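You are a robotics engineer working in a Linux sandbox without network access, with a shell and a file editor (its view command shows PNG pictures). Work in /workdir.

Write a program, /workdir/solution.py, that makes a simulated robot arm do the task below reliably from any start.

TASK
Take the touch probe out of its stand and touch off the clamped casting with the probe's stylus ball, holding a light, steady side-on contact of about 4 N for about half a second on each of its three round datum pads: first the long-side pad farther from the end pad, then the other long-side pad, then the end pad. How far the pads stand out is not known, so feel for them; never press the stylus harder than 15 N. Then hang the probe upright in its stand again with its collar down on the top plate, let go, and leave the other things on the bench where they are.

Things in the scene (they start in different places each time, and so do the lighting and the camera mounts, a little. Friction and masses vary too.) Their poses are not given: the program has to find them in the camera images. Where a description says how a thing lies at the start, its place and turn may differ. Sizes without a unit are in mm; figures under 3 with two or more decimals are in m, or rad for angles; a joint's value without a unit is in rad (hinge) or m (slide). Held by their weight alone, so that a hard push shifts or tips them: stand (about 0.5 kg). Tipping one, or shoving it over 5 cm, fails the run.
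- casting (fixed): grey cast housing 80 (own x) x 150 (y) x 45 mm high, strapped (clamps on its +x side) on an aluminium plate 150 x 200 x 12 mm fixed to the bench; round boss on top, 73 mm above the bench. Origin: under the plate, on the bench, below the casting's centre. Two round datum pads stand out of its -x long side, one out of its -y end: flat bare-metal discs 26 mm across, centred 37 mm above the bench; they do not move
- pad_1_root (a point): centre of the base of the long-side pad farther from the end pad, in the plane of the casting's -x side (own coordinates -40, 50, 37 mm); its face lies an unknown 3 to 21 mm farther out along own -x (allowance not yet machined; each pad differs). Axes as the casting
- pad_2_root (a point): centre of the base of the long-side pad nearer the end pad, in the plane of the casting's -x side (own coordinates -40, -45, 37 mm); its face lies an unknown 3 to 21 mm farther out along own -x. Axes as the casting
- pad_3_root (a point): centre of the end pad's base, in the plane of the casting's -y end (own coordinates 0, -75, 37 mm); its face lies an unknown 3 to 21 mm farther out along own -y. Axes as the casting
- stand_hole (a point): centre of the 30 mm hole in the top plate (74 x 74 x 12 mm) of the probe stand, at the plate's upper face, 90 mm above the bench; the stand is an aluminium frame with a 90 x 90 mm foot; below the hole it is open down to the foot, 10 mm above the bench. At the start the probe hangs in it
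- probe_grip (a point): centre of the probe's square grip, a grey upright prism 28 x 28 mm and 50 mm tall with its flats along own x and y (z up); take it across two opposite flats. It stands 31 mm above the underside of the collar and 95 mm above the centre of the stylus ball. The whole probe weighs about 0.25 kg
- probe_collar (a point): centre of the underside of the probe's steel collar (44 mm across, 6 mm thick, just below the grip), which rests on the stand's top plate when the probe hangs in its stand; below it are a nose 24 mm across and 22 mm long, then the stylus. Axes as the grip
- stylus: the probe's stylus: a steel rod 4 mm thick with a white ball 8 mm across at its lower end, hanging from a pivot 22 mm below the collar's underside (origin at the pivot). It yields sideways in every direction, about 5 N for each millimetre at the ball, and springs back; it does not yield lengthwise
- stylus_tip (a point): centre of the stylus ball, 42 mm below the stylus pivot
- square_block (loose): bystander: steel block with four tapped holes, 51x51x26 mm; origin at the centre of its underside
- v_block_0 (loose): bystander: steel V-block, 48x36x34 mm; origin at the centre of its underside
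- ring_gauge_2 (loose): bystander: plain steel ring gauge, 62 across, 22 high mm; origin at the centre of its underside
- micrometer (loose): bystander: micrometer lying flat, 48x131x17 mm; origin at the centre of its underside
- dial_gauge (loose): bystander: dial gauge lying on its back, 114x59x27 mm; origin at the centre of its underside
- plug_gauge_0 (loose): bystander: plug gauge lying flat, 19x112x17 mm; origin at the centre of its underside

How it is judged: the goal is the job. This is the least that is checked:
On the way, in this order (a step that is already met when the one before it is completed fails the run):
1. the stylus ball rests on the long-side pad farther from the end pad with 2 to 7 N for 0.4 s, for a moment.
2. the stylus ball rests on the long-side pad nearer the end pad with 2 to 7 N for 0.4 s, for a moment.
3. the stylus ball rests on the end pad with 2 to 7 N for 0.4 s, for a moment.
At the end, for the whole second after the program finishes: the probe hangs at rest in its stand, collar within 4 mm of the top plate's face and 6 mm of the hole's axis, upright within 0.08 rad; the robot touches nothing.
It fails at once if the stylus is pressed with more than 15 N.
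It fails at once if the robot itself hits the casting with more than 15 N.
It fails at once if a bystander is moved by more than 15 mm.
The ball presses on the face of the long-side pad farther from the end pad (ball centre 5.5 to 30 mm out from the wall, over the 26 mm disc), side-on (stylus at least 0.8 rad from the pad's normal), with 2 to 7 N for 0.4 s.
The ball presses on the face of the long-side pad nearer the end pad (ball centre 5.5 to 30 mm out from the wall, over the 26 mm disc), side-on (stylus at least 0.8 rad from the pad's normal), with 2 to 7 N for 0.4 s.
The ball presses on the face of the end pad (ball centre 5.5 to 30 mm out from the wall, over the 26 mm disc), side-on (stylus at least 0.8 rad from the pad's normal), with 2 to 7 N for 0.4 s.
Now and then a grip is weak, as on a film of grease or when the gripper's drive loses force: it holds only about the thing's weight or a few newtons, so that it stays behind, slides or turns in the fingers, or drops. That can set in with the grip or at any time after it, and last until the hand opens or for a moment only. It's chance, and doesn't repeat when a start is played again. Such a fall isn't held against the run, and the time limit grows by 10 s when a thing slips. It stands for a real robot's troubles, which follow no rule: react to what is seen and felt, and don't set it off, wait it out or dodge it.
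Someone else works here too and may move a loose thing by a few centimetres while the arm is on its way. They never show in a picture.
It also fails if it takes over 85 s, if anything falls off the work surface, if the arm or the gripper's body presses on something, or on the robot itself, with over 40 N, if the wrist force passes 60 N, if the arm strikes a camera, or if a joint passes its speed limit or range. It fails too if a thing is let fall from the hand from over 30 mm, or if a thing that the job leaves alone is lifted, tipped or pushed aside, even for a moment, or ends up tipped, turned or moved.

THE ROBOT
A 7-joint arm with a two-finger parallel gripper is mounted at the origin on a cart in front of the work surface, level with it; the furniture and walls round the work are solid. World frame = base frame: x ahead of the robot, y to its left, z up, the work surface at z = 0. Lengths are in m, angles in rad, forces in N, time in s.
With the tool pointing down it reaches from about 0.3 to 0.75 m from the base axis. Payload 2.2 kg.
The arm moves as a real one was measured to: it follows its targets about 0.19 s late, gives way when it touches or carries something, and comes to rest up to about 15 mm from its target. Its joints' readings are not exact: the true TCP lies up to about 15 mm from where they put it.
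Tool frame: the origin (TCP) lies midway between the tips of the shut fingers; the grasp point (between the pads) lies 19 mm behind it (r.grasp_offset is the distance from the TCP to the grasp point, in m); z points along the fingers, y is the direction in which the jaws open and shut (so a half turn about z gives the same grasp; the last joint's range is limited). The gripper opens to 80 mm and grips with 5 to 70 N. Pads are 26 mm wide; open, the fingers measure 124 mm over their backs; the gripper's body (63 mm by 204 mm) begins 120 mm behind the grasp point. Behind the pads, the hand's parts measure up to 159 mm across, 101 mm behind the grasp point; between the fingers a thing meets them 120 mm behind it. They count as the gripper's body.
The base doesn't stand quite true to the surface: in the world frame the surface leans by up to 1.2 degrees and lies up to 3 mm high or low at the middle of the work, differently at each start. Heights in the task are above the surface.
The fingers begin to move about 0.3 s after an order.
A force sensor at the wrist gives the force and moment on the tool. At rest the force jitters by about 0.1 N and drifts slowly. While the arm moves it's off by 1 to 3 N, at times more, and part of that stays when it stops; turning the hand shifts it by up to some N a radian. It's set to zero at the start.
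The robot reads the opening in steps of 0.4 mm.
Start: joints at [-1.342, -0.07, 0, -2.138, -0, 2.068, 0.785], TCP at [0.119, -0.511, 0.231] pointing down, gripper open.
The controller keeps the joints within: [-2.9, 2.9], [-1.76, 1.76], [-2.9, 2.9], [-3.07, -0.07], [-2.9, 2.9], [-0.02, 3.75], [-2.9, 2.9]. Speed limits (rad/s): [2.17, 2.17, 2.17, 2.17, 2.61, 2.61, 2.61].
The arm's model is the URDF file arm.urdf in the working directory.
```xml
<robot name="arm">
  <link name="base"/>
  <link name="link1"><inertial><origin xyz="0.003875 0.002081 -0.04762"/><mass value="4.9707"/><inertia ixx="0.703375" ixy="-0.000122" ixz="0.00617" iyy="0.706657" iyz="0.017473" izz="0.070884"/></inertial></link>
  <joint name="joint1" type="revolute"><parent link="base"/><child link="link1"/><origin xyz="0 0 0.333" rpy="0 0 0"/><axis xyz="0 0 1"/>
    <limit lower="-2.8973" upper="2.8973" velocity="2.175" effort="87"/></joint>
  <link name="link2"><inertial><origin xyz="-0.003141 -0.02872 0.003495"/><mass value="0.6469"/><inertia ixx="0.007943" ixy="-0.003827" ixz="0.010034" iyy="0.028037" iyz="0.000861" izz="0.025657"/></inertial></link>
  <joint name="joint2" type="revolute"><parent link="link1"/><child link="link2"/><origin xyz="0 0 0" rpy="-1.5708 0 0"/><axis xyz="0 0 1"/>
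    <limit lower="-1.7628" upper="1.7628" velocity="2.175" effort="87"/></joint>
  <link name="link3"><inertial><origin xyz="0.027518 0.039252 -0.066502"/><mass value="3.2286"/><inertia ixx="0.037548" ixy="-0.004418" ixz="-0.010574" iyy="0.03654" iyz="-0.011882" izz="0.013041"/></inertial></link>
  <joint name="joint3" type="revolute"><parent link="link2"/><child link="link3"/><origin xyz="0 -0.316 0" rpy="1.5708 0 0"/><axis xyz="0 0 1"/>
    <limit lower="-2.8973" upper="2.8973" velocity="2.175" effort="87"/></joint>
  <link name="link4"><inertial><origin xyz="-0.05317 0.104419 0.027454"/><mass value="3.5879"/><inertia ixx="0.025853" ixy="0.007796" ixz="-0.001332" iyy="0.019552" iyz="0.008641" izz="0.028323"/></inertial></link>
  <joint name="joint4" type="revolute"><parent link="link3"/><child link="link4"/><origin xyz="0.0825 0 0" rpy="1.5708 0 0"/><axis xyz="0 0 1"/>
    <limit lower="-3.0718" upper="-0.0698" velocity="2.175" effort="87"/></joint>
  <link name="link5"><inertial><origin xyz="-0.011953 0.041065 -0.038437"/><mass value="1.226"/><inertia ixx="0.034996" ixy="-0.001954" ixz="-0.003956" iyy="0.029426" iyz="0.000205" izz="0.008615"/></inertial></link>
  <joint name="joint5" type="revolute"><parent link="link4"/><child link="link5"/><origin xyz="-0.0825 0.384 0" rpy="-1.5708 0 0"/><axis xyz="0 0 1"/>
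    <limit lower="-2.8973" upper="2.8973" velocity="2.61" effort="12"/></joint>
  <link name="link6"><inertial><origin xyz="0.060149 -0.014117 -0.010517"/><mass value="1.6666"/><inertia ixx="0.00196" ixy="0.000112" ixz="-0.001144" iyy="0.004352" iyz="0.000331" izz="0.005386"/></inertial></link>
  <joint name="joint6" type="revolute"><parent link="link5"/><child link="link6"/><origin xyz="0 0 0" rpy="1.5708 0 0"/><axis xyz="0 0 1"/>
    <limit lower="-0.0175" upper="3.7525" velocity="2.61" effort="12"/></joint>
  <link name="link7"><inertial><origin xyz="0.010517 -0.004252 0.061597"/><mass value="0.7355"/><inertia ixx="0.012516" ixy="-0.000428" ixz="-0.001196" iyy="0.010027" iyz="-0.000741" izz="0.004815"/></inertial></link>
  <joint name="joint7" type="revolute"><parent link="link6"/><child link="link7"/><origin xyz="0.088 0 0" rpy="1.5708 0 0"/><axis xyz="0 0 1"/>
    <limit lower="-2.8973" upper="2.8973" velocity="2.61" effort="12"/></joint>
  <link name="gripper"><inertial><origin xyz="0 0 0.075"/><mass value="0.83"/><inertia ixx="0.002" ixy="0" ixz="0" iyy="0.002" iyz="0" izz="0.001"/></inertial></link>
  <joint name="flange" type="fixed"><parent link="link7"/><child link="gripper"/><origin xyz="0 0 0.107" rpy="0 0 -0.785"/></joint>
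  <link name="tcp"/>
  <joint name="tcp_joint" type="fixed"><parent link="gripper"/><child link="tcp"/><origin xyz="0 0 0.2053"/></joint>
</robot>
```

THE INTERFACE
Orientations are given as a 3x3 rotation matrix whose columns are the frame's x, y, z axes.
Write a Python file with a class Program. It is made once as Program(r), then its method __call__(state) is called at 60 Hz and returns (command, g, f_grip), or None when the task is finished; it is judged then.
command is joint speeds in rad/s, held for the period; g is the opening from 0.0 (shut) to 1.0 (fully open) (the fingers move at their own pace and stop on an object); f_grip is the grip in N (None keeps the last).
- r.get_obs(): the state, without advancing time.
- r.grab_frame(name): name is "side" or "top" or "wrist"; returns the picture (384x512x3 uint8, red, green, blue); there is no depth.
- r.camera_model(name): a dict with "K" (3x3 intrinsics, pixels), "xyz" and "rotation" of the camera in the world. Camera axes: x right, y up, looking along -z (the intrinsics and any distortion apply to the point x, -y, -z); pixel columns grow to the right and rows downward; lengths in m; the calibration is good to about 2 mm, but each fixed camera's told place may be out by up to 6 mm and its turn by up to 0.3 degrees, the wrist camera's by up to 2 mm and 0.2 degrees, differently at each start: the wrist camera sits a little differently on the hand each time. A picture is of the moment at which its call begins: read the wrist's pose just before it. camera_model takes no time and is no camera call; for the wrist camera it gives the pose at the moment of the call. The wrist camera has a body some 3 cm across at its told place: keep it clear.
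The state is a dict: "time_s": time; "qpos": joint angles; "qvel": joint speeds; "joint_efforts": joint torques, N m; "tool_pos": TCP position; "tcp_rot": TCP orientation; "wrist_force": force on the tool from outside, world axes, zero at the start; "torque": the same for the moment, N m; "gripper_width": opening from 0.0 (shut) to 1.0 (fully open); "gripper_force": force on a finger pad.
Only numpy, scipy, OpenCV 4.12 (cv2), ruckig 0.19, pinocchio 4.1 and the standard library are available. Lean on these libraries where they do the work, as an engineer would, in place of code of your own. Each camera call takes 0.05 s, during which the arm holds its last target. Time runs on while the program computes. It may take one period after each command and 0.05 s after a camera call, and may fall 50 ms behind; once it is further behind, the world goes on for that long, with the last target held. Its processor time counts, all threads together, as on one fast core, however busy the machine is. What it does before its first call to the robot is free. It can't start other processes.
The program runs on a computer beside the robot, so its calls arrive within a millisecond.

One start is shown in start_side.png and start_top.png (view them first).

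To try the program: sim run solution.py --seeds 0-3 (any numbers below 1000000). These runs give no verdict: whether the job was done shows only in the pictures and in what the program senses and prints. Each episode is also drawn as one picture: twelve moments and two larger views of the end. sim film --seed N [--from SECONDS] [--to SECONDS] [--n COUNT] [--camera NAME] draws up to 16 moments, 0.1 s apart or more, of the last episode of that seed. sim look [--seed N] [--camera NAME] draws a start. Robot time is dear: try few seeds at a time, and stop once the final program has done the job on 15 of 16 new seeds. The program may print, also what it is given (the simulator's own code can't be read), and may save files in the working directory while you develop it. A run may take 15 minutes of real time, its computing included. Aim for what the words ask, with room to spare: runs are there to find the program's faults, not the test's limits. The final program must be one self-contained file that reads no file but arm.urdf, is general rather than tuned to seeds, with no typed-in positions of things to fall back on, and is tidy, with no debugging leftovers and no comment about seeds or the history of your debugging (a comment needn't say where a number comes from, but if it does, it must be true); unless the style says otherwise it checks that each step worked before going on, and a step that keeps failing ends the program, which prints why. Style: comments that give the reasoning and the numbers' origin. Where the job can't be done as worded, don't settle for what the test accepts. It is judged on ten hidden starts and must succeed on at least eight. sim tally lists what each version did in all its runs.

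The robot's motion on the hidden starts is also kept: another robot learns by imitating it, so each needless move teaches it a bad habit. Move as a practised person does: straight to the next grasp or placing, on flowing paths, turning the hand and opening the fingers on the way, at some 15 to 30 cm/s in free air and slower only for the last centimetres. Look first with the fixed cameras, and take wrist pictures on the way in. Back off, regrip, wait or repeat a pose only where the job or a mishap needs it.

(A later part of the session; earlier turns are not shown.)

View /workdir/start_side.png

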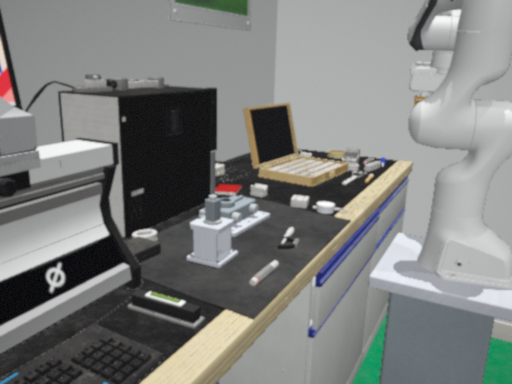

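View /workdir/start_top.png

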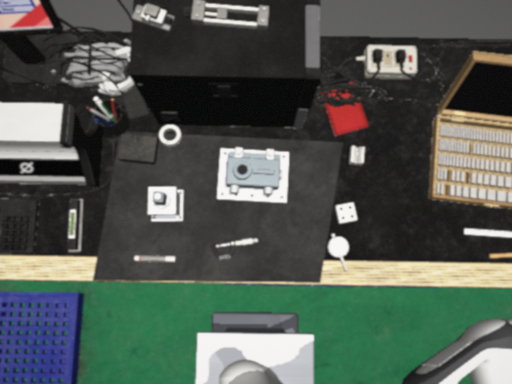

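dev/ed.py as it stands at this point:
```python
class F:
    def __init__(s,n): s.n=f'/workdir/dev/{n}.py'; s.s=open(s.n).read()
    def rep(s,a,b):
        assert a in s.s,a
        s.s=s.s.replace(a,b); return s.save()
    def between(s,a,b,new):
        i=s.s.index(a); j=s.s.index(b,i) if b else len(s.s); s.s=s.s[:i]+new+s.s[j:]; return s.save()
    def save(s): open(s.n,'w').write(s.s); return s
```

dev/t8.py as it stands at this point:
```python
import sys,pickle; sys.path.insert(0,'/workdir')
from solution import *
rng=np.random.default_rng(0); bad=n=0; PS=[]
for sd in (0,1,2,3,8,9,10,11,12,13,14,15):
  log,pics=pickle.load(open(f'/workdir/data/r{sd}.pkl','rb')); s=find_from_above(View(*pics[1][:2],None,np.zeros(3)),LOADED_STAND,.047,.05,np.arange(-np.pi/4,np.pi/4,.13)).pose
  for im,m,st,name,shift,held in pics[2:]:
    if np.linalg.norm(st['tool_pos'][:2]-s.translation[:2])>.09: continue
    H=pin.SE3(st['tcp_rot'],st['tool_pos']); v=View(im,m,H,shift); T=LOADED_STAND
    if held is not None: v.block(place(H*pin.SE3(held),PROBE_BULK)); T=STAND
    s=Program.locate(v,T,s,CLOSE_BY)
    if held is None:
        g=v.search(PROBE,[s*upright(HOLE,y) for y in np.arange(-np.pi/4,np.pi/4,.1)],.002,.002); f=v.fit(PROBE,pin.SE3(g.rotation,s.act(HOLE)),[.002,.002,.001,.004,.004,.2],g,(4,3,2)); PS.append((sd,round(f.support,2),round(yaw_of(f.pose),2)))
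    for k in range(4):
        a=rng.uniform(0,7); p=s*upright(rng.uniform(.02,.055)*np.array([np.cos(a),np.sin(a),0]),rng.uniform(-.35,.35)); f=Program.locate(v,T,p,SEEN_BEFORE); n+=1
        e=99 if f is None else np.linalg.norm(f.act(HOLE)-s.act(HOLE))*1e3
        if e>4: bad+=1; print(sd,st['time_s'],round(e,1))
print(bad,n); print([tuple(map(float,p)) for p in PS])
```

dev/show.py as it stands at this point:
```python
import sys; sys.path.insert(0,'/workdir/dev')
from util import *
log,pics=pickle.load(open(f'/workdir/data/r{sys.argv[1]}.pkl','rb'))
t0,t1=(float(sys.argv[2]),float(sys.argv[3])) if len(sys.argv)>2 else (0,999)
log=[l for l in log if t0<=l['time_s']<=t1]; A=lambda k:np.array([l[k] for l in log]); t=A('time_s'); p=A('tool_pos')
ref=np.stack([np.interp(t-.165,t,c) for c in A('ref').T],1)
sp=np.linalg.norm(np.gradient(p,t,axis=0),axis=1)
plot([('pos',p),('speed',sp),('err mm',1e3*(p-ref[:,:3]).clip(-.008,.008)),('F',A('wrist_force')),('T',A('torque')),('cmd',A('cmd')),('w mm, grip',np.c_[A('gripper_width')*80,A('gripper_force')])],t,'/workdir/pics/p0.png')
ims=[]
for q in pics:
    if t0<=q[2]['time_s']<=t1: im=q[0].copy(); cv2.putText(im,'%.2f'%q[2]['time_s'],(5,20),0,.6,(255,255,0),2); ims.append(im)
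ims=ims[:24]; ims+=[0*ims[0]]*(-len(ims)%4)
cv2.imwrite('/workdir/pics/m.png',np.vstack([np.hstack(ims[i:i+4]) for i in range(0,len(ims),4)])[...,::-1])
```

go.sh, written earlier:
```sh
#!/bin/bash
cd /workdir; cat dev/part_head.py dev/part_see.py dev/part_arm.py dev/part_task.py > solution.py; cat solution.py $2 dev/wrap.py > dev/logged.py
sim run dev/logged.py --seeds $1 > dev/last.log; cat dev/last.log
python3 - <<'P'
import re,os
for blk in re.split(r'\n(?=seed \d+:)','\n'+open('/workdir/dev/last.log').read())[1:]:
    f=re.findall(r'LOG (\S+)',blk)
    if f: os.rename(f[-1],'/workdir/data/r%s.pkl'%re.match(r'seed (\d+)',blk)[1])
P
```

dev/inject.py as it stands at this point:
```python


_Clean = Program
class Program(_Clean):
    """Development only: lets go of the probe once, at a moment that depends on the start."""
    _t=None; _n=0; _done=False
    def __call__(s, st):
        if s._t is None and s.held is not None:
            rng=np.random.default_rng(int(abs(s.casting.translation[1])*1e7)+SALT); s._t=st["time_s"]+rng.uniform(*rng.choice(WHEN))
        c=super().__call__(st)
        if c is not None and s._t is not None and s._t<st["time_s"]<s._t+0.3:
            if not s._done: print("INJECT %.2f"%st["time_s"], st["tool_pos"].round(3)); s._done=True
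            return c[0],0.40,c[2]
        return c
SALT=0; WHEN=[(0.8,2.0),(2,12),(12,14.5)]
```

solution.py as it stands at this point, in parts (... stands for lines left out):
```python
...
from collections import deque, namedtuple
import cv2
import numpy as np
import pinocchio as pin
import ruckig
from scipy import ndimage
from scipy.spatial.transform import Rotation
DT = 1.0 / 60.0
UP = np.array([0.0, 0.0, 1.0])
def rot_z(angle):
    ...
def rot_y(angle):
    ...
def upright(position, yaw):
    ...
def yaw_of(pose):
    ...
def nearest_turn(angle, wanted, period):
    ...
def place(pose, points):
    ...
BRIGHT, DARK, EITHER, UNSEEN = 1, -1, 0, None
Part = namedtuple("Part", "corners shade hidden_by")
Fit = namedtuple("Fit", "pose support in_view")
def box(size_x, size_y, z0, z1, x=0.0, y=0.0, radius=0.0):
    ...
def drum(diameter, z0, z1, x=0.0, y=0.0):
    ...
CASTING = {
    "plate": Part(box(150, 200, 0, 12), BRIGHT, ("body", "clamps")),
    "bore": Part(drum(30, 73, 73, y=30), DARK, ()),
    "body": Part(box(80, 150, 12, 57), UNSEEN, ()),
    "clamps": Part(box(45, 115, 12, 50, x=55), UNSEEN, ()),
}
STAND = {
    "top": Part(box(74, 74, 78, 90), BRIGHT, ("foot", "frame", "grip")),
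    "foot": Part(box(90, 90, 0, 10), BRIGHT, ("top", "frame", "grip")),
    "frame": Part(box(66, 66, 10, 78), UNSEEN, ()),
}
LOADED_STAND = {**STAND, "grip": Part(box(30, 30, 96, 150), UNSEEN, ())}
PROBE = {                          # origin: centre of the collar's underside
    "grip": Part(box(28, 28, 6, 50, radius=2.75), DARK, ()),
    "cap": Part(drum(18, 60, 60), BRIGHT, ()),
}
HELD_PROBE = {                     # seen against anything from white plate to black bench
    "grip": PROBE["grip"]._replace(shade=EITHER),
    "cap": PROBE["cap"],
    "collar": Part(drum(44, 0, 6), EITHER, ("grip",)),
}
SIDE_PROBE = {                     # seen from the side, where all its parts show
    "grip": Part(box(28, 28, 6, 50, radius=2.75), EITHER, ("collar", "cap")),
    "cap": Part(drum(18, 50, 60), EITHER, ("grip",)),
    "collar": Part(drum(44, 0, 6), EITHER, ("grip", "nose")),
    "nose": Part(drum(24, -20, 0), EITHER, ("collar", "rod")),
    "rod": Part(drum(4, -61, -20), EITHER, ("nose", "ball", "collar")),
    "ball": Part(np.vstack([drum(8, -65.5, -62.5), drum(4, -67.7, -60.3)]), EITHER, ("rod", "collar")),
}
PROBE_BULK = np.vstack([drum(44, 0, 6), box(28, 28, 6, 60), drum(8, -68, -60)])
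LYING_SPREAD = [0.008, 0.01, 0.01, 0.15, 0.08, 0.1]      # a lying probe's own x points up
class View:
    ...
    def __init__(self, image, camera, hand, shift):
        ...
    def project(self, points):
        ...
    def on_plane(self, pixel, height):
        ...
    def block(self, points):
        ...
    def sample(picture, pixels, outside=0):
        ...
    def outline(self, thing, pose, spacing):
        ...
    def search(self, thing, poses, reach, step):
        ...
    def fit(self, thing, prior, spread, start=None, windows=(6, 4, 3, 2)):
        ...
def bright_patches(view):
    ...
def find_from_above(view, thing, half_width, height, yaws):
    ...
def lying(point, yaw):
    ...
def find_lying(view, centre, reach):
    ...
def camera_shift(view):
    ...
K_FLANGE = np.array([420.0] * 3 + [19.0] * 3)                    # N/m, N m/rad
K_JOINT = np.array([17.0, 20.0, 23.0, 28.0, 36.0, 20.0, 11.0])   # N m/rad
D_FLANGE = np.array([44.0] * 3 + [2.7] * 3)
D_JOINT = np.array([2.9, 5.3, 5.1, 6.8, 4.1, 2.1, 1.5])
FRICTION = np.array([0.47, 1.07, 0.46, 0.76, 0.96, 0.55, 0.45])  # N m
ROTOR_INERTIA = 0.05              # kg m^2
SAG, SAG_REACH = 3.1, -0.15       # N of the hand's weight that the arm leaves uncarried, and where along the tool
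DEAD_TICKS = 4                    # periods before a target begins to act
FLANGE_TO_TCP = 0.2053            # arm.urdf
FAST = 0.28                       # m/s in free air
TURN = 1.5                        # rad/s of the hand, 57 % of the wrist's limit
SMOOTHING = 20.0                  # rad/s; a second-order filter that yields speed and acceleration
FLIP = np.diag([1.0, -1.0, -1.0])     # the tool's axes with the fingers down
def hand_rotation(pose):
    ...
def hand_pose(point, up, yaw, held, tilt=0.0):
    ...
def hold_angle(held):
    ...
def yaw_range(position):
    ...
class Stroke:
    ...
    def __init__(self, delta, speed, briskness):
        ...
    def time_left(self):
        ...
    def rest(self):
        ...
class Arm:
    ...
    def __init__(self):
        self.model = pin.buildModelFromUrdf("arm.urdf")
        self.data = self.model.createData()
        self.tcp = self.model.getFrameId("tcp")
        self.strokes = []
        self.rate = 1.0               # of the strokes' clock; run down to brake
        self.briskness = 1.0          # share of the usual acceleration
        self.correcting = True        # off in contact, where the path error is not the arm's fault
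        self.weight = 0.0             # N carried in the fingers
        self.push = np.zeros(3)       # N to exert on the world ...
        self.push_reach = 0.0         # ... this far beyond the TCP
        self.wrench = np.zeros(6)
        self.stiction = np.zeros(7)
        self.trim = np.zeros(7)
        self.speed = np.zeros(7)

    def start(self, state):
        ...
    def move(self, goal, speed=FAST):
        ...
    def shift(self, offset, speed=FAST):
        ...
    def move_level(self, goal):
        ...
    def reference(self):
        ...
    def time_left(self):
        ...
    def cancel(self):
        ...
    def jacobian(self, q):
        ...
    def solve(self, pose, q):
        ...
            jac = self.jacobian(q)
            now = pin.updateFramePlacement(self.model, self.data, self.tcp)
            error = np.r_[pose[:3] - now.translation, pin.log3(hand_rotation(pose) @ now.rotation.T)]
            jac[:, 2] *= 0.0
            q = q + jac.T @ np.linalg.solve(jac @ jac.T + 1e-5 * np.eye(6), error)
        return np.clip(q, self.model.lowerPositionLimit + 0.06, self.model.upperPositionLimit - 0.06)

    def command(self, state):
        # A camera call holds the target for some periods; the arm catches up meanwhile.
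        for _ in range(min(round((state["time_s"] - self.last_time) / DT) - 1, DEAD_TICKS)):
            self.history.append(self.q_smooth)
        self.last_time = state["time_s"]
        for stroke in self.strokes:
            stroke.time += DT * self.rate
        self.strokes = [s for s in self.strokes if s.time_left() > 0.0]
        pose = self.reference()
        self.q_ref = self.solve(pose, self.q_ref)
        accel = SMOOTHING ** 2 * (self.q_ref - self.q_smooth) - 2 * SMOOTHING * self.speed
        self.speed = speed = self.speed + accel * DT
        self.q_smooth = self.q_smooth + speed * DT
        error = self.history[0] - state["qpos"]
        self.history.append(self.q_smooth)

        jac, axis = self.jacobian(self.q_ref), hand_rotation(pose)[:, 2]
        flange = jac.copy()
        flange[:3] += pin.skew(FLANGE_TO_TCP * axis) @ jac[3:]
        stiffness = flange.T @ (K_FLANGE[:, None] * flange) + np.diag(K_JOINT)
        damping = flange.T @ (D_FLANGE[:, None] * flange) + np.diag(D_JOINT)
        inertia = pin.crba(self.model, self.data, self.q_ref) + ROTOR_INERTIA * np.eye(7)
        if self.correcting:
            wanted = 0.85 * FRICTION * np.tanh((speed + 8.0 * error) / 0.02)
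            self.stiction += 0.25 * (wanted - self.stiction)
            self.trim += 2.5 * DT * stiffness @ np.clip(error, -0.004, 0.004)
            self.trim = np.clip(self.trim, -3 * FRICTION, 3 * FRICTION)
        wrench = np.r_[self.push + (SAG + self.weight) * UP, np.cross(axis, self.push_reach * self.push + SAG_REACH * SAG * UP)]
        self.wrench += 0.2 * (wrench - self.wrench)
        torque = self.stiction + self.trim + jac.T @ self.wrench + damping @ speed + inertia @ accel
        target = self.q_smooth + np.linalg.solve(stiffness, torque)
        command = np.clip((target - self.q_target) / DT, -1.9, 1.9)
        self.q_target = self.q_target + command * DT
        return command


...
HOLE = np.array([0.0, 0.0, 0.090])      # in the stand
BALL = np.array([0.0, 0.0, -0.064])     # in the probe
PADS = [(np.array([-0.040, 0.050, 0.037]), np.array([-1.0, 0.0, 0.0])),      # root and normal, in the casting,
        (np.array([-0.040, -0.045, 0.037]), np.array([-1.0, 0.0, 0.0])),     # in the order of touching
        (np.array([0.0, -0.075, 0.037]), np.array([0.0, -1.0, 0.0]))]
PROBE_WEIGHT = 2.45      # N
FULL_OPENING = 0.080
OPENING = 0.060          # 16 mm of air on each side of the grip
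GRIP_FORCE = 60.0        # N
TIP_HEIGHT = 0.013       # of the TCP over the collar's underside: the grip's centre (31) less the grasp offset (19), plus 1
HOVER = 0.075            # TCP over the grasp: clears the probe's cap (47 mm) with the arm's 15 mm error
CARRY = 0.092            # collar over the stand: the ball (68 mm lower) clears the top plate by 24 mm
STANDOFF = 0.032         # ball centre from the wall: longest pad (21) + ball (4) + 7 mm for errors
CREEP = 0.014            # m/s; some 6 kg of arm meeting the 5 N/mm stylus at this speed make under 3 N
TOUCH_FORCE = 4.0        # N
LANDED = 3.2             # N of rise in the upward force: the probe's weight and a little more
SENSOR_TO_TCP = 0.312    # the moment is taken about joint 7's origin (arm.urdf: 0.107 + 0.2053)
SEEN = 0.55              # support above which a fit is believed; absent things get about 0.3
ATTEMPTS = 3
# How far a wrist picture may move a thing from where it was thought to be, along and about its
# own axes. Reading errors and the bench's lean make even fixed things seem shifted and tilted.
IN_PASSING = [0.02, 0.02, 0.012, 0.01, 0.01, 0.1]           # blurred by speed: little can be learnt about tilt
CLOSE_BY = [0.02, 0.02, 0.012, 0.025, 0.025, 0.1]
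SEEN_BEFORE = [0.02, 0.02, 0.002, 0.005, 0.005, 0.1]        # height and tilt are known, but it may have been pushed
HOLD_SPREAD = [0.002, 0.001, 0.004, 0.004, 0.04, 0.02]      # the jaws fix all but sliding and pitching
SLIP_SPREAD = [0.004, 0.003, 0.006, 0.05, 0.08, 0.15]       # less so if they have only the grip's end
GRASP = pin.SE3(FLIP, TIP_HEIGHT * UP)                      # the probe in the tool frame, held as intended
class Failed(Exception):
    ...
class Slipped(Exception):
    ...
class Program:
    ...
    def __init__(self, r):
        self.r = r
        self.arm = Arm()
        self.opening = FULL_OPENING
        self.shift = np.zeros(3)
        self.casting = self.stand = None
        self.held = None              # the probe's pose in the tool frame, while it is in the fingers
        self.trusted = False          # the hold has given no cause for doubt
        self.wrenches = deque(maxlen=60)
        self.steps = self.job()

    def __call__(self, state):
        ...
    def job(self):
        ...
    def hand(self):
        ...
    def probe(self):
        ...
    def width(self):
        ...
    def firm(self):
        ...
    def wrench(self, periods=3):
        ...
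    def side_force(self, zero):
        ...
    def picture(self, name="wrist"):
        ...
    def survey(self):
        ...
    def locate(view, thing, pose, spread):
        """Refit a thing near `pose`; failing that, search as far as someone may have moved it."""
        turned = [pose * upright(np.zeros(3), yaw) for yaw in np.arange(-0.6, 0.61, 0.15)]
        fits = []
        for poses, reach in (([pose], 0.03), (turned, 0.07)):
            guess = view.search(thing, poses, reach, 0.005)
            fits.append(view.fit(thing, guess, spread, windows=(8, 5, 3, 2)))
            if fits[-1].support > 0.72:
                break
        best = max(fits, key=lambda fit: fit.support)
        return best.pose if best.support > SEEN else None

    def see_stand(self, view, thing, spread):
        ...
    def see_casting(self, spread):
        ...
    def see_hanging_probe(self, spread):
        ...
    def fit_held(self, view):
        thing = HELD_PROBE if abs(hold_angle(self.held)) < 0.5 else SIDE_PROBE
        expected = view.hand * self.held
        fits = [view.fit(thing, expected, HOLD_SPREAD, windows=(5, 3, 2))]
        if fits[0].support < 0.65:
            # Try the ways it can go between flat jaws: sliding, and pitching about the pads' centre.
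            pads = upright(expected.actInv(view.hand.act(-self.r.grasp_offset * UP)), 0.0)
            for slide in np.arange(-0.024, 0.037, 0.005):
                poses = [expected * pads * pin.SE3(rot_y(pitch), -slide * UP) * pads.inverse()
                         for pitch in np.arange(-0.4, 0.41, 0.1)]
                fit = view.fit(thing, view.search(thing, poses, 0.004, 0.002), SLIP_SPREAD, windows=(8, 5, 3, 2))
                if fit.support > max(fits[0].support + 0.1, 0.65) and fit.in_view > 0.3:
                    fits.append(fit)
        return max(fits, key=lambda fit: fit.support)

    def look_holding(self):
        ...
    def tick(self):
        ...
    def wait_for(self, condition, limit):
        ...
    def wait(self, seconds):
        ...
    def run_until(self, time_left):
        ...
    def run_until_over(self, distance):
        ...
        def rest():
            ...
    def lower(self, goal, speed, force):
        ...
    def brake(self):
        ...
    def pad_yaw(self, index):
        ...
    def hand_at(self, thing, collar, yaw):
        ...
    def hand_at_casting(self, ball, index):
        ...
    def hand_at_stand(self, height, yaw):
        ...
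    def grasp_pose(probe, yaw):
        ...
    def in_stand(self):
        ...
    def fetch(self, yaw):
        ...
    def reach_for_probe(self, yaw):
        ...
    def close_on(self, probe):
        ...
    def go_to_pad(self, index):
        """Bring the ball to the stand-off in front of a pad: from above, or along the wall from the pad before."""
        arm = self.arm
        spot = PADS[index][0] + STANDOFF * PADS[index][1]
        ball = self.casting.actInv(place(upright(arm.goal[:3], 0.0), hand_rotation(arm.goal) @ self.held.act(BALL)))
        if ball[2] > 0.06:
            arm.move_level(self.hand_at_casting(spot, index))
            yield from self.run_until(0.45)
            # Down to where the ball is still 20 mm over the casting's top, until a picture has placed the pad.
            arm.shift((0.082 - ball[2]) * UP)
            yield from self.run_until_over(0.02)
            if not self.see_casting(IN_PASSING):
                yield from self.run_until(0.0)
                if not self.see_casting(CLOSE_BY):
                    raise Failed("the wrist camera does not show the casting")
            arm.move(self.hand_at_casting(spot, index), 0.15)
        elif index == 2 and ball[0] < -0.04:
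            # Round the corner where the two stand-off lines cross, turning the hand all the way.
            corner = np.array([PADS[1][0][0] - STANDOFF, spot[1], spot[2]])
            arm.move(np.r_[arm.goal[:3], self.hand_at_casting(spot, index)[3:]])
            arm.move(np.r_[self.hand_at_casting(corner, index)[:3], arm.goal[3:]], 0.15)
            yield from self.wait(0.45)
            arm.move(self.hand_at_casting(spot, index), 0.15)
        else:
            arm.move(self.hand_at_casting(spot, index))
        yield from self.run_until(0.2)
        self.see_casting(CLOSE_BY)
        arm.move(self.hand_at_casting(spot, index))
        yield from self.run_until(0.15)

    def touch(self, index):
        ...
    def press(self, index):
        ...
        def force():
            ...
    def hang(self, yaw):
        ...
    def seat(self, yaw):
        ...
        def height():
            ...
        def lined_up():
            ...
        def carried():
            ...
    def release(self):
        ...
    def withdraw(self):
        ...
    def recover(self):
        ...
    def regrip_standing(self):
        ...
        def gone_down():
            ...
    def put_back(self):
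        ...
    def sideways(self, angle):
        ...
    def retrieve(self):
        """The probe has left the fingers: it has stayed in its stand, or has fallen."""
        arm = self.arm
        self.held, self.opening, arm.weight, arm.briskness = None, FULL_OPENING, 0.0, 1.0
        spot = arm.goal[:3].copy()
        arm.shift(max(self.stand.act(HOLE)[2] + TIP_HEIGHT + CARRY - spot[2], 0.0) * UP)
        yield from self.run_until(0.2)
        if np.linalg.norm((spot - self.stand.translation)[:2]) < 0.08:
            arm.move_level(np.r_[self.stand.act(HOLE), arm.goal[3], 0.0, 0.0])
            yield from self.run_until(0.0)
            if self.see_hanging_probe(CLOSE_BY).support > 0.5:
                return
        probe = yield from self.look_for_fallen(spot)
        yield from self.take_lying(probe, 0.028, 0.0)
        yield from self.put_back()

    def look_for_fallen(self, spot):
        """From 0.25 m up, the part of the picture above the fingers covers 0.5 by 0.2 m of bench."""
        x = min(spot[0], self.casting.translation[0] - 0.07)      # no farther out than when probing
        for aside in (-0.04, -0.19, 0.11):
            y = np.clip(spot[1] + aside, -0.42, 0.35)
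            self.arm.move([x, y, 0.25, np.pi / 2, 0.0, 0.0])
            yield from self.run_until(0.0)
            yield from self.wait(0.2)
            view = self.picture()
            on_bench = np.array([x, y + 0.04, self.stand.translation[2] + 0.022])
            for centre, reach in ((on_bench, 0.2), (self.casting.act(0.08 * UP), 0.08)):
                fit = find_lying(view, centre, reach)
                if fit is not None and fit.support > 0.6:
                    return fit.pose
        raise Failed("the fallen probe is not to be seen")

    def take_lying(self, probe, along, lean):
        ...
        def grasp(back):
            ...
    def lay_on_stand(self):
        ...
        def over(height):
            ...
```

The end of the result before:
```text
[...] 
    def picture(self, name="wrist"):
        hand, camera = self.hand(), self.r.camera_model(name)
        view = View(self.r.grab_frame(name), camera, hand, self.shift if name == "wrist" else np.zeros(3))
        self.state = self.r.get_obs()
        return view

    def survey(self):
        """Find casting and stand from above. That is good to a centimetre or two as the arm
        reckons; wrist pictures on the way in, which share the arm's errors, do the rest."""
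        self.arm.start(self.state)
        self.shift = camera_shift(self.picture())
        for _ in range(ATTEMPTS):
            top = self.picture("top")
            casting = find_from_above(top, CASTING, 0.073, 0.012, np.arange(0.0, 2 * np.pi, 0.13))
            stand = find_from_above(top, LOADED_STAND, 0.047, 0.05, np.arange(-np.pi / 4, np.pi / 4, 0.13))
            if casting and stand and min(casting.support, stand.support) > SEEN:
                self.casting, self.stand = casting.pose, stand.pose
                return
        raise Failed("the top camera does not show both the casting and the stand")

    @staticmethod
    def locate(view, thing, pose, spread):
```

```bash
cd /workdir/dev; python3 - <<'E'
from ed import F
t=F('part_task')
t.rep('''            if fits[-1].support > 0.72:
                break
''','''            # Blur costs some support, but so does a square matched by only two of its sides.
            moved = np.linalg.norm((fits[-1].pose.translation - pose.translation)[:2])
            if fits[-1].support > (0.72 if moved < 0.012 else 0.92):
                break
''')
t.between("TIP_HEIGHT =","CARRY =",'''TIP_HEIGHT = 0.013       # TCP over the collar's underside: grip centre (31 mm) - grasp offset (19) + 1
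HOVER = 0.075            # TCP over the grasp: clears the probe's cap (47 mm) with the arm's 15 mm error
''')
t.rep("GRIP_FORCE = 60.0        # N","GRIP_FORCE = 60.0        # N; ample against the touch's 0.4 N m about the pads")
t.rep("SEEN = 0.55              # support above which a fit is believed; absent things get about 0.3","SEEN = 0.55              # support above which a fit is believed; wrong fits mostly stay under 0.45")
a=F('part_arm')
a.between("        jac, axis = self.jacobian(self.q_ref)",None,'''        # Work out the torque that the motion needs, and lead the target by as much as the springs take to give it.
        jac, axis = self.jacobian(self.q_ref), hand_rotation(pose)[:, 2]
        flange = jac.copy()
        flange[:3] += pin.skew(FLANGE_TO_TCP * axis) @ jac[3:]
        stiffness = flange.T @ (K_FLANGE[:, None] * flange) + np.diag(K_JOINT)
        damping = flange.T @ (D_FLANGE[:, None] * flange) + np.diag(D_JOINT)
        inertia = pin.crba(self.model, self.data, self.q_ref) + ROTOR_INERTIA * np.eye(7)
        if self.correcting:
            # Cancel a little less than the friction, so that it cannot chatter; a slow integrator takes
            # the rest. The gains were chosen on the fitted model, for about 1 mm of error at a stroke's end.
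            wanted = 0.85 * FRICTION * np.tanh((speed + 8.0 * error) / 0.02)
            self.stiction += 0.25 * (wanted - self.stiction)
            self.trim += 2.5 * DT * stiffness @ np.clip(error, -0.004, 0.004)
            self.trim = np.clip(self.trim, -3 * FRICTION, 3 * FRICTION)
        moment = np.cross(axis, self.push_reach * self.push + SAG_REACH * SAG * UP)
        self.wrench += 0.2 * (np.r_[self.push + (SAG + self.weight) * UP, moment] - self.wrench)
        torque = self.stiction + self.trim + jac.T @ self.wrench + damping @ speed + inertia @ accel
        target = self.q_smooth + np.linalg.solve(stiffness, torque)
        command = np.clip((target - self.q_target) / DT, -1.9, 1.9)      # the lowest speed limit is 2.17
        self.q_target = self.q_target + command * DT
        return command
''')
a.rep("        self.wrench = np.zeros(6)\n        self.stiction = np.zeros(7)\n        self.trim = np.zeros(7)\n        self.speed = np.zeros(7)\n","        self.wrench = np.zeros(6)     # those loads, smoothed\n        self.stiction = np.zeros(7)   # torque against friction\n        self.trim = np.zeros(7)       # torque from the integrator\n        self.speed = np.zeros(7)\n")
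a.rep("    def command(self, state):\n",'    def command(self, state):\n        """Advance the strokes by one period and return the joint speeds."""\n')
E
cd ..; cat dev/part_head.py dev/part_see.py dev/part_arm.py dev/part_task.py > solution.py; python3 dev/t8.py | head -n -1; sed -i 's/SALT=0; WHEN=.*/SALT=1; WHEN=[(0.15,0.6),(0.8,1.8),(13,15.5)]/' dev/inject.py; dev/go.sh 16-19 dev/inject.py;  dev/go.sh 15
```

```text
3 18.0833 99
1 344
seed 16: ran (21.42 s, 0.13 s of it while the program computed)
  peaks (forces smoothed over 0.04 s; joint_speed as a share of its limit): {'wrist_N': 4.87, 'joint_speed': 0.65}
  printed:
    2.51 loc top [ 0.2 -5.5  5.4]
    6.17 loc plate [ 7.3 -5.5  6.6]
    8.84 pad 0 peak 4.1 in3-5 0.70s F 3.9 ball [-22.    0.1  -0.4]
    11.72 pad 1 peak 4.1 in3-5 0.72s F 4.1 ball [-22.9  -0.3  -1. ]
    15.66 pad 2 peak 4.1 in3-5 0.70s F 4.0 ball [ -0.5 -16.9  -0.2]
    18.73 release [1.3 0.  2.3]
    INJECT 19.06 [ 0.451 -0.326  0.113]
    LOG /workdir/data/run_1799224100700625887.pkl
seed 17: ran (54.03 s, 2.92 s of it while the program computed)
  peaks (forces smoothed over 0.04 s; joint_speed as a share of its limit): {'wrist_N': 5.03, 'joint_speed': 0.64}
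  printed:
    3.59 loc top [ 13.8 -11.7   9.6]
    6.97 loc plate [ 13.3 -14.2   7.8]
    10.62 pad 0 peak 4.1 in3-5 0.77s F 4.0 ball [-10.7   0.4  -0.3]
    14.04 pad 1 peak 4.1 in3-5 0.80s F 4.4 ball [-16.9  -0.6  -0.7]
    18.21 pad 2 peak 4.1 in3-5 0.72s F 3.8 ball [ -0.8 -14.3  -0.4]
    INJECT 19.14 [ 0.612 -0.126  0.213]
    19.5 s: the grip has lost its force
    19.46 SLIP w 26.3 f 28.8 [ 0.589 -0.04   0.212]
    26.79 take_lying [604. 106.  33.] [ 0.34  0.93 -0.17]
    34.11   held [ 28.    2.7 -10.5] [-0.99 -0.09 -0.06]
    39.56 release [-0.3  2.3 19.2]
    39.98 take_lying [497. 277. 123.] [ 0.29 -0.96 -0.05]
    44.48   held [23.7  0.5 30.1] [-0.67 -0.02 -0.74]
    47.69 loc top [4.4 3.9 1.2]
    50.24 release [ 0.3  0.7 -3.3]
    52.17 loc top [-1.3 -7.7 -2.1]
    LOG /workdir/data/run_1799224146926615331.pkl
seed 18: ran (26.61 s, 0.23 s of it while the program computed)
  peaks (forces smoothed over 0.04 s; joint_speed as a share of its limit): {'wrist_N': 4.82, 'joint_speed': 0.63}
  printed:
    2.45 loc top [ -1.3 -18.2   3.5]
    INJECT 4.63 [ 0.497 -0.275  0.158]
    5.0 s: the grip has lost its force
    4.95 SLIP w 26.3 f 28.5 [ 0.498 -0.27   0.196]
    8.6 s: the grip has lost its force
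    8.55 SLIP w 26.0 f 35.8 [ 0.495 -0.281  0.162]
    10.42 loc plate [  3.6 -13.7   9. ]
    13.81 pad 0 peak 4.1 in3-5 0.77s F 3.9 ball [-14.3  -0.   -1. ]
    17.01 pad 1 peak 4.1 in3-5 0.77s F 4.0 ball [-20.   -0.1  -1. ]
    20.77 pad 2 peak 4.0 in3-5 0.70s F 4.1 ball [  0.7 -19.2  -1.2]
    23.93 release [ 1.1 -0.3  2.3]
    LOG /workdir/data/run_1799224117579129691.pkl
seed 19: ran (58.3 s, 2.88 s of it while the program computed)
  peaks (forces smoothed over 0.04 s; joint_speed as a share of its limit): {'wrist_N': 5.48, 'joint_speed': 0.74}
  printed:
    2.45 loc top [ -4.5 -18.7   4.6]
    3.08 loc top [ 1.  -1.7 -7. ]
    INJECT 5.75 [ 0.461 -0.238  0.189]
    6.1 s: the grip has lost its force
    6.07 SLIP w 26.3 f 28.3 [ 0.467 -0.151  0.19 ]
    12.64 take_lying [417.   4.  18.] [-0.15  0.98 -0.14]
    19.86   held [ 26.9  -0.2 -11.3] [-0.99 -0.    0.13]
    24.74 release [ 3.1  1.5 14.6]
    25.18 take_lying [ 449. -360.  104.] [-0.72 -0.69 -0.06]
    29.86   held [24.8  0.5 26. ] [-0.67 -0.02 -0.74]
    33.89 loc top [3.3 5.9 1. ]
    35.73 release [ 0.8 -0.7 -2.6]
    37.66 loc top [-6.4 -2.  -2.5]
    41.39 loc plate [  2.  -12.1   4.4]
    44.42 pad 0 peak 4.2 in3-5 0.75s F 4.1 ball [-20.1  -1.1  -2.1]
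    48.13 pad 1 peak 4.0 in3-5 0.77s F 4.3 ball [-12.6  -1.8  -0.3]
    51.90 pad 2 peak 4.2 in3-5 0.70s F 4.1 ball [  1.  -20.2   0.3]
    55.53 release [ 0.1 -0.4  0.6]
    LOG /workdir/data/run_1799224157169952991.pkl
seed 16 drawn, picture: /workdir/pics/film_54_16.png
seed 17 drawn, picture: /workdir/pics/film_54_17.png
seed 18 drawn, picture: /workdir/pics/film_54_18.png
seed 19 drawn, picture: /workdir/pics/film_54_19.png
4 run
seed 15: ran (25.99 s, 0.14 s of it while the program computed)
  peaks (forces smoothed over 0.04 s; joint_speed as a share of its limit): {'wrist_N': 5.0, 'joint_speed': 0.64}
  printed:
    3.62 loc top [ 8.9 -8.2 18.4]
    4.14 loc top [ 1.3 -3.4 -9.3]
    7.19 loc plate [  8.  -16.4   8.9]
    7.74 loc plate [-0.8  2.4 -6.8]
    10.72 pad 0 peak 4.1 in3-5 0.78s F 4.1 ball [-14.   -0.8  -3.1]
    14.62 pad 1 peak 4.1 in3-5 0.78s F 4.3 ball [-10.8  -2.1  -0.5]
    18.62 pad 2 peak 4.2 in3-5 0.72s F 3.9 ball [  0.7 -17.5  -1.4]
    23.29 release [0.9 0.4 1.4]
    LOG /workdir/data/run_1799224221994265697.pkl
seed 15 drawn, picture: /workdir/pics/film_55_15.png
1 run
```

```bash
cd /workdir; python3 dev/show.py 18 4 12
```

View /workdir/pics/p0.png

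View /workdir/pics/m.png

View /workdir/pics/film_54_17.png

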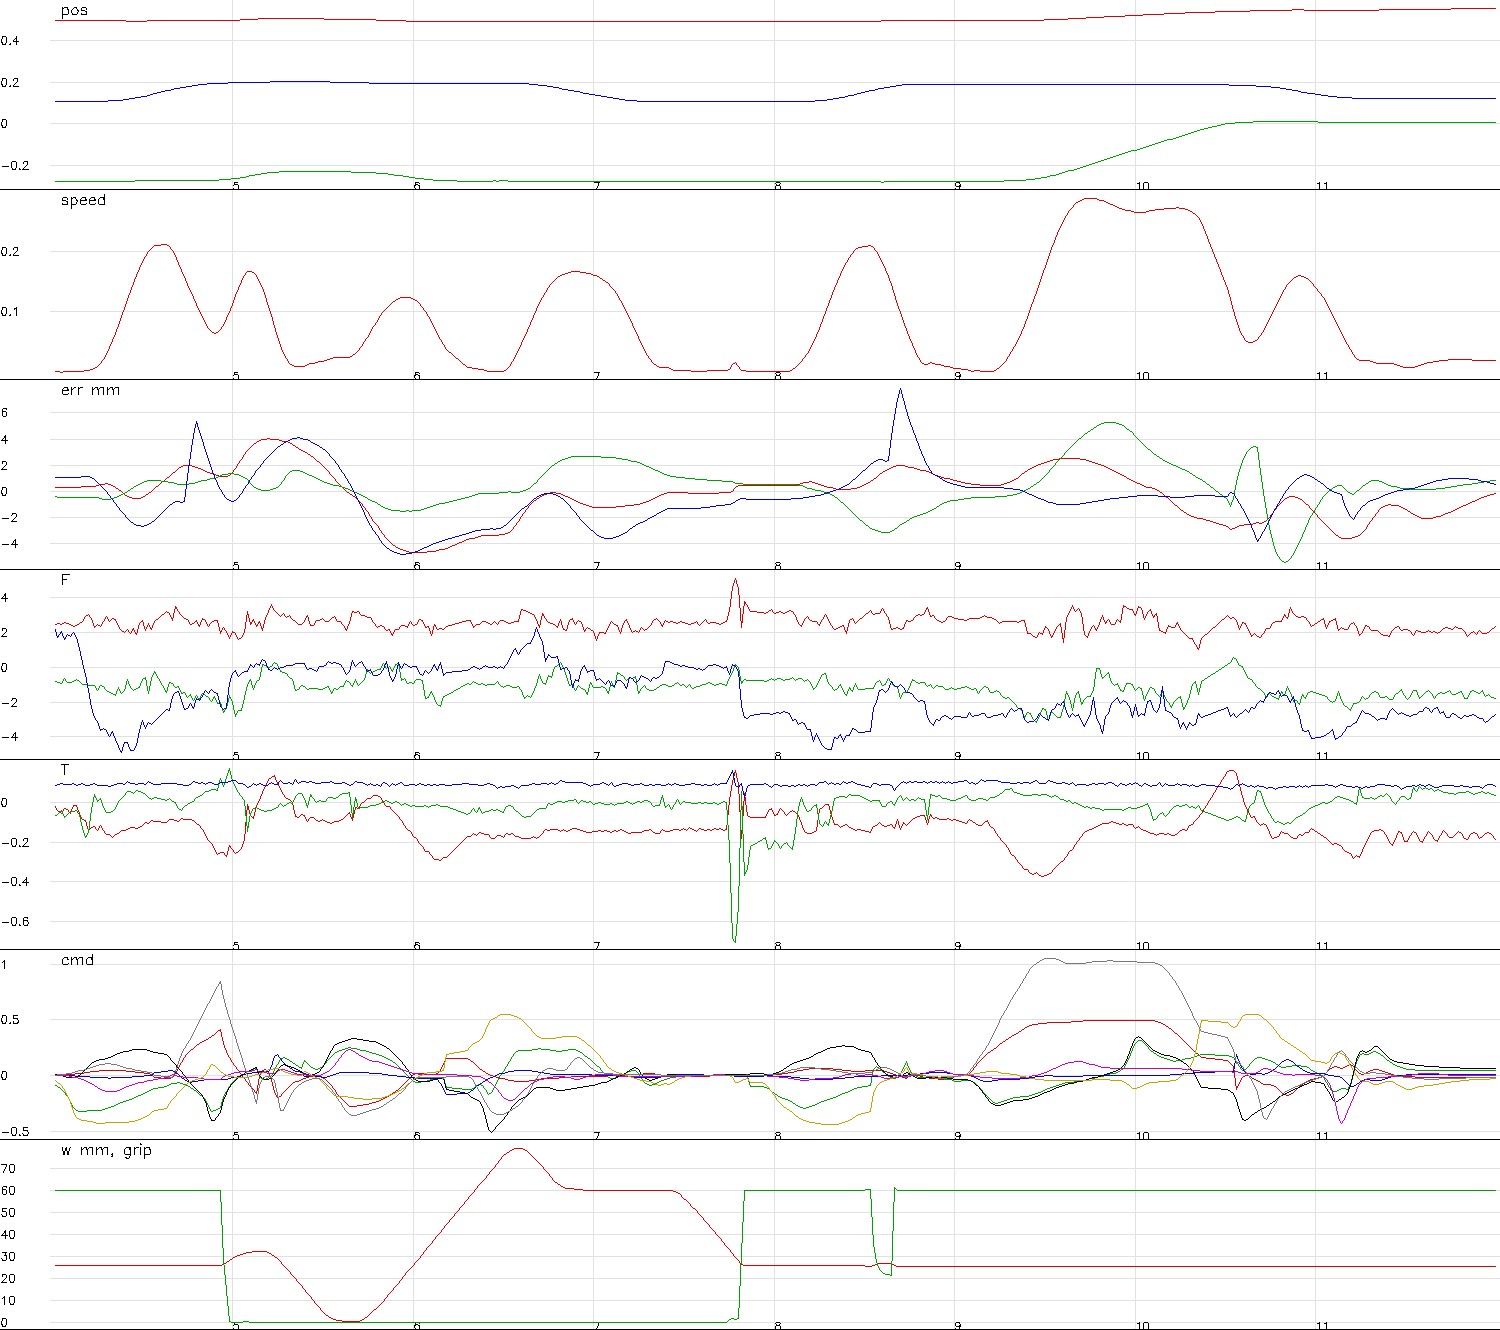

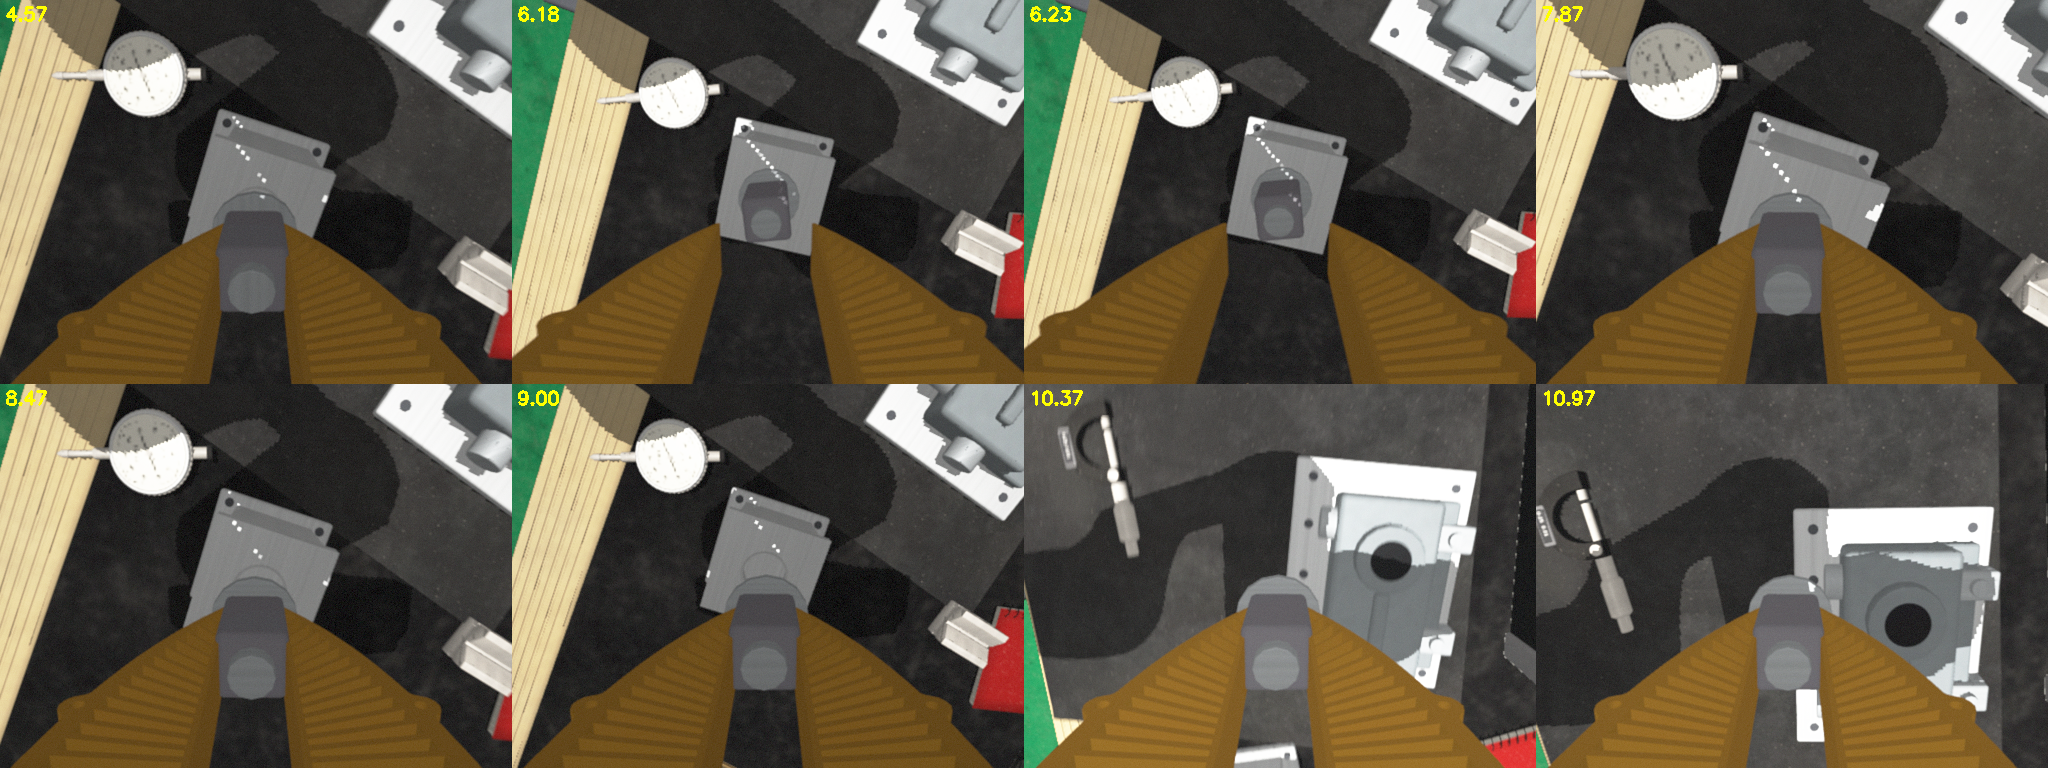

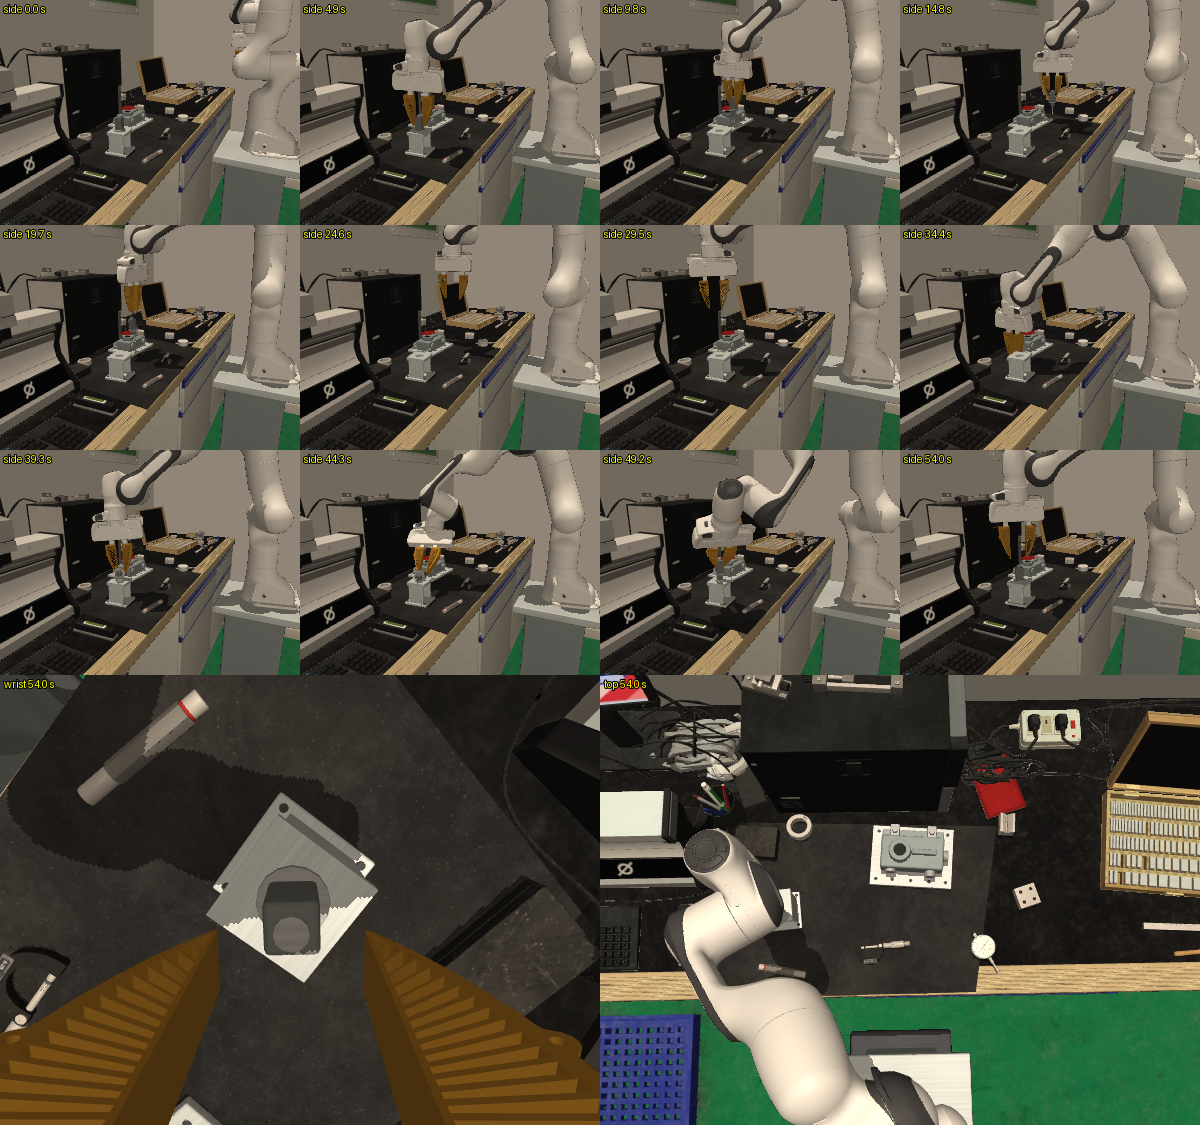

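```bash
cd /workdir/dev; python3 - <<'E'
from ed import F
t=F('part_task')
t.rep("np.arange(-0.024, 0.037, 0.005)","np.arange(-0.024, 0.047, 0.005)")
t.rep('''        yield from self.run_until(0.2)
        if np.linalg.norm((spot''','''        yield from self.run_until(0.2)
        yield from self.wait_for(lambda: self.width() > OPENING - 0.005, 1.5)
        if np.linalg.norm((spot''')
t.rep("self.held, self.opening, arm.weight, arm.briskness = None, FULL_OPENING, 0.0, 1.0","self.held, self.opening, arm.weight, arm.briskness = None, OPENING, 0.0, 1.0")
t.rep('''        x = min(spot[0], self.casting''','''        self.opening = FULL_OPENING
        x = min(spot[0], self.casting''')
E
cat > inject2.py <<'E'


_Clean = Program
class Program(_Clean):
    """Development only: cuts the grip force once, until the hand opens."""
    _t=None; _on=False; _over=False
    def __call__(s, st):
        if s._t is None and s.held is not None:
            s._t=st["time_s"]+[-.0,1.2,4.0,9.0][int(abs(s.casting.translation[1])*1e7)%4]
        c=super().__call__(st)
        if c is not None and s._t is not None and s._t<=st["time_s"] and not s._over:
            if not s._on: print("INJECT %.2f"%st["time_s"], st["tool_pos"].round(3)); s._on=True
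            s._over=c[1]>0
            return c[0],c[1],5.0
        return c
E
cd ..; dev/go.sh 20-23 dev/inject2.py
```

```text
seed 20: ran (31.52 s, 0.15 s of it while the program computed)
  peaks (forces smoothed over 0.04 s; joint_speed as a share of its limit): {'wrist_N': 5.11, 'joint_speed': 0.66}
  printed:
    3.42 loc top [12.  -3.1 -3.9]
    4.07 loc top [0.2 2.7 7.3]
    INJECT 6.32 [0.46  0.199 0.198]
    6.3 s: the grip has lost its force
    6.33 SLIP w 27.7 f 5.6 [0.46  0.195 0.198]
    10.33 release [0.4 0.6 0.6]
    13.55 loc plate [ 9.4 -3.   8.9]
    17.43 pad 0 peak 4.0 in3-5 0.73s F 3.9 ball [-8.4  0.  -0.8]
    20.60 pad 1 peak 4.1 in3-5 0.75s F 4.0 ball [-18.6   0.4  -0.5]
    25.17 pad 2 peak 4.2 in3-5 0.72s F 4.1 ball [-1.  -9.7  0. ]
    28.82 release [0.2 0.  2.9]
    LOG /workdir/data/run_1799224337978523154.pkl
seed 21: ran (32.5 s, 0.25 s of it while the program computed)
  peaks (forces smoothed over 0.04 s; joint_speed as a share of its limit): {'wrist_N': 4.57, 'joint_speed': 0.65}
  printed:
    3.73 loc top [  2.5 -15.4   5.8]
    INJECT 6.48 [0.532 0.254 0.198]
    6.5 s: the grip has lost its force
    6.50 SLIP w 27.7 f 5.6 [0.533 0.249 0.198]
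    10.42 release [-0.   0.6  1.3]
    13.52 loc plate [  3.1 -16.8   3.7]
    17.49 pad 0 peak 4.0 in3-5 0.78s F 4.0 ball [-8.5  0.1 -0.6]
    20.86 pad 1 peak 4.1 in3-5 0.77s F 4.1 ball [-16.9   0.4  -0.5]
    25.39 pad 2 peak 4.1 in3-5 0.73s F 4.1 ball [ -1.7 -10.5  -1.1]
    29.77 release [0.4 0.7 1.4]
    LOG /workdir/data/run_1799224349012780636.pkl
seed 22: ran (37.63 s, 0.37 s of it while the program computed)
  peaks (forces smoothed over 0.04 s; joint_speed as a share of its limit): {'wrist_N': 4.96, 'joint_speed': 0.64}
  printed:
    3.54 loc top [ 9.2 -6.4 -1.2]
    7.12 loc plate [ 8.4 -7.9  4.4]
    INJECT 9.18 [ 0.515 -0.021  0.117]
    9.2 s: the grip has lost its force
    9.19 SLIP w 27.7 f 5.6 [ 0.516 -0.021  0.117]
    14.61 release [ 0.3  0.6 -0.7]
    22.17 pad 0 peak 4.0 in3-5 0.75s F 3.7 ball [-5.6 -0.1 -0.9]
    26.36 pad 1 peak 4.0 in3-5 0.77s F 3.9 ball [-7.2  0.8 -0.2]
    30.56 pad 2 peak 4.1 in3-5 0.75s F 4.0 ball [ -0.5 -14.    0.2]
    34.91 release [1.4 0.2 0.7]
    LOG /workdir/data/run_1799224362129274004.pkl
seed 23: ran (26.82 s, 0.29 s of it while the program computed)
  peaks (forces smoothed over 0.04 s; joint_speed as a share of its limit): {'wrist_N': 5.05, 'joint_speed': 0.64}
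  printed:
    3.61 loc top [ 6.  -5.3  1.4]
    4.21 loc top [0.5 2.  6. ]
    INJECT 5.24 [0.526 0.278 0.111]
    5.3 s: the grip has lost its force
    5.26 SLIP w 27.7 f 5.6 [0.526 0.278 0.111]
    5.76 release [0.6 1.5 1.9]
    8.94 loc plate [ 5.6 -5.9 11.6]
    12.76 pad 0 peak 4.1 in3-5 0.75s F 4.2 ball [-10.7  -0.4  -0.6]
    16.41 pad 1 peak 4.1 in3-5 0.80s F 4.1 ball [-13.4   0.6  -0.6]
    20.34 pad 2 peak 4.1 in3-5 0.72s F 4.3 ball [  1.7 -18.6   1.6]
    24.09 release [0.2 0.1 2.2]
    LOG /workdir/data/run_1799224331501273940.pkl
seed 20 drawn, picture: /workdir/pics/film_59_20.png
seed 21 drawn, picture: /workdir/pics/film_59_21.png
seed 22 drawn, picture: /workdir/pics/film_59_22.png
seed 23 drawn, picture: /workdir/pics/film_59_23.png
4 run
```

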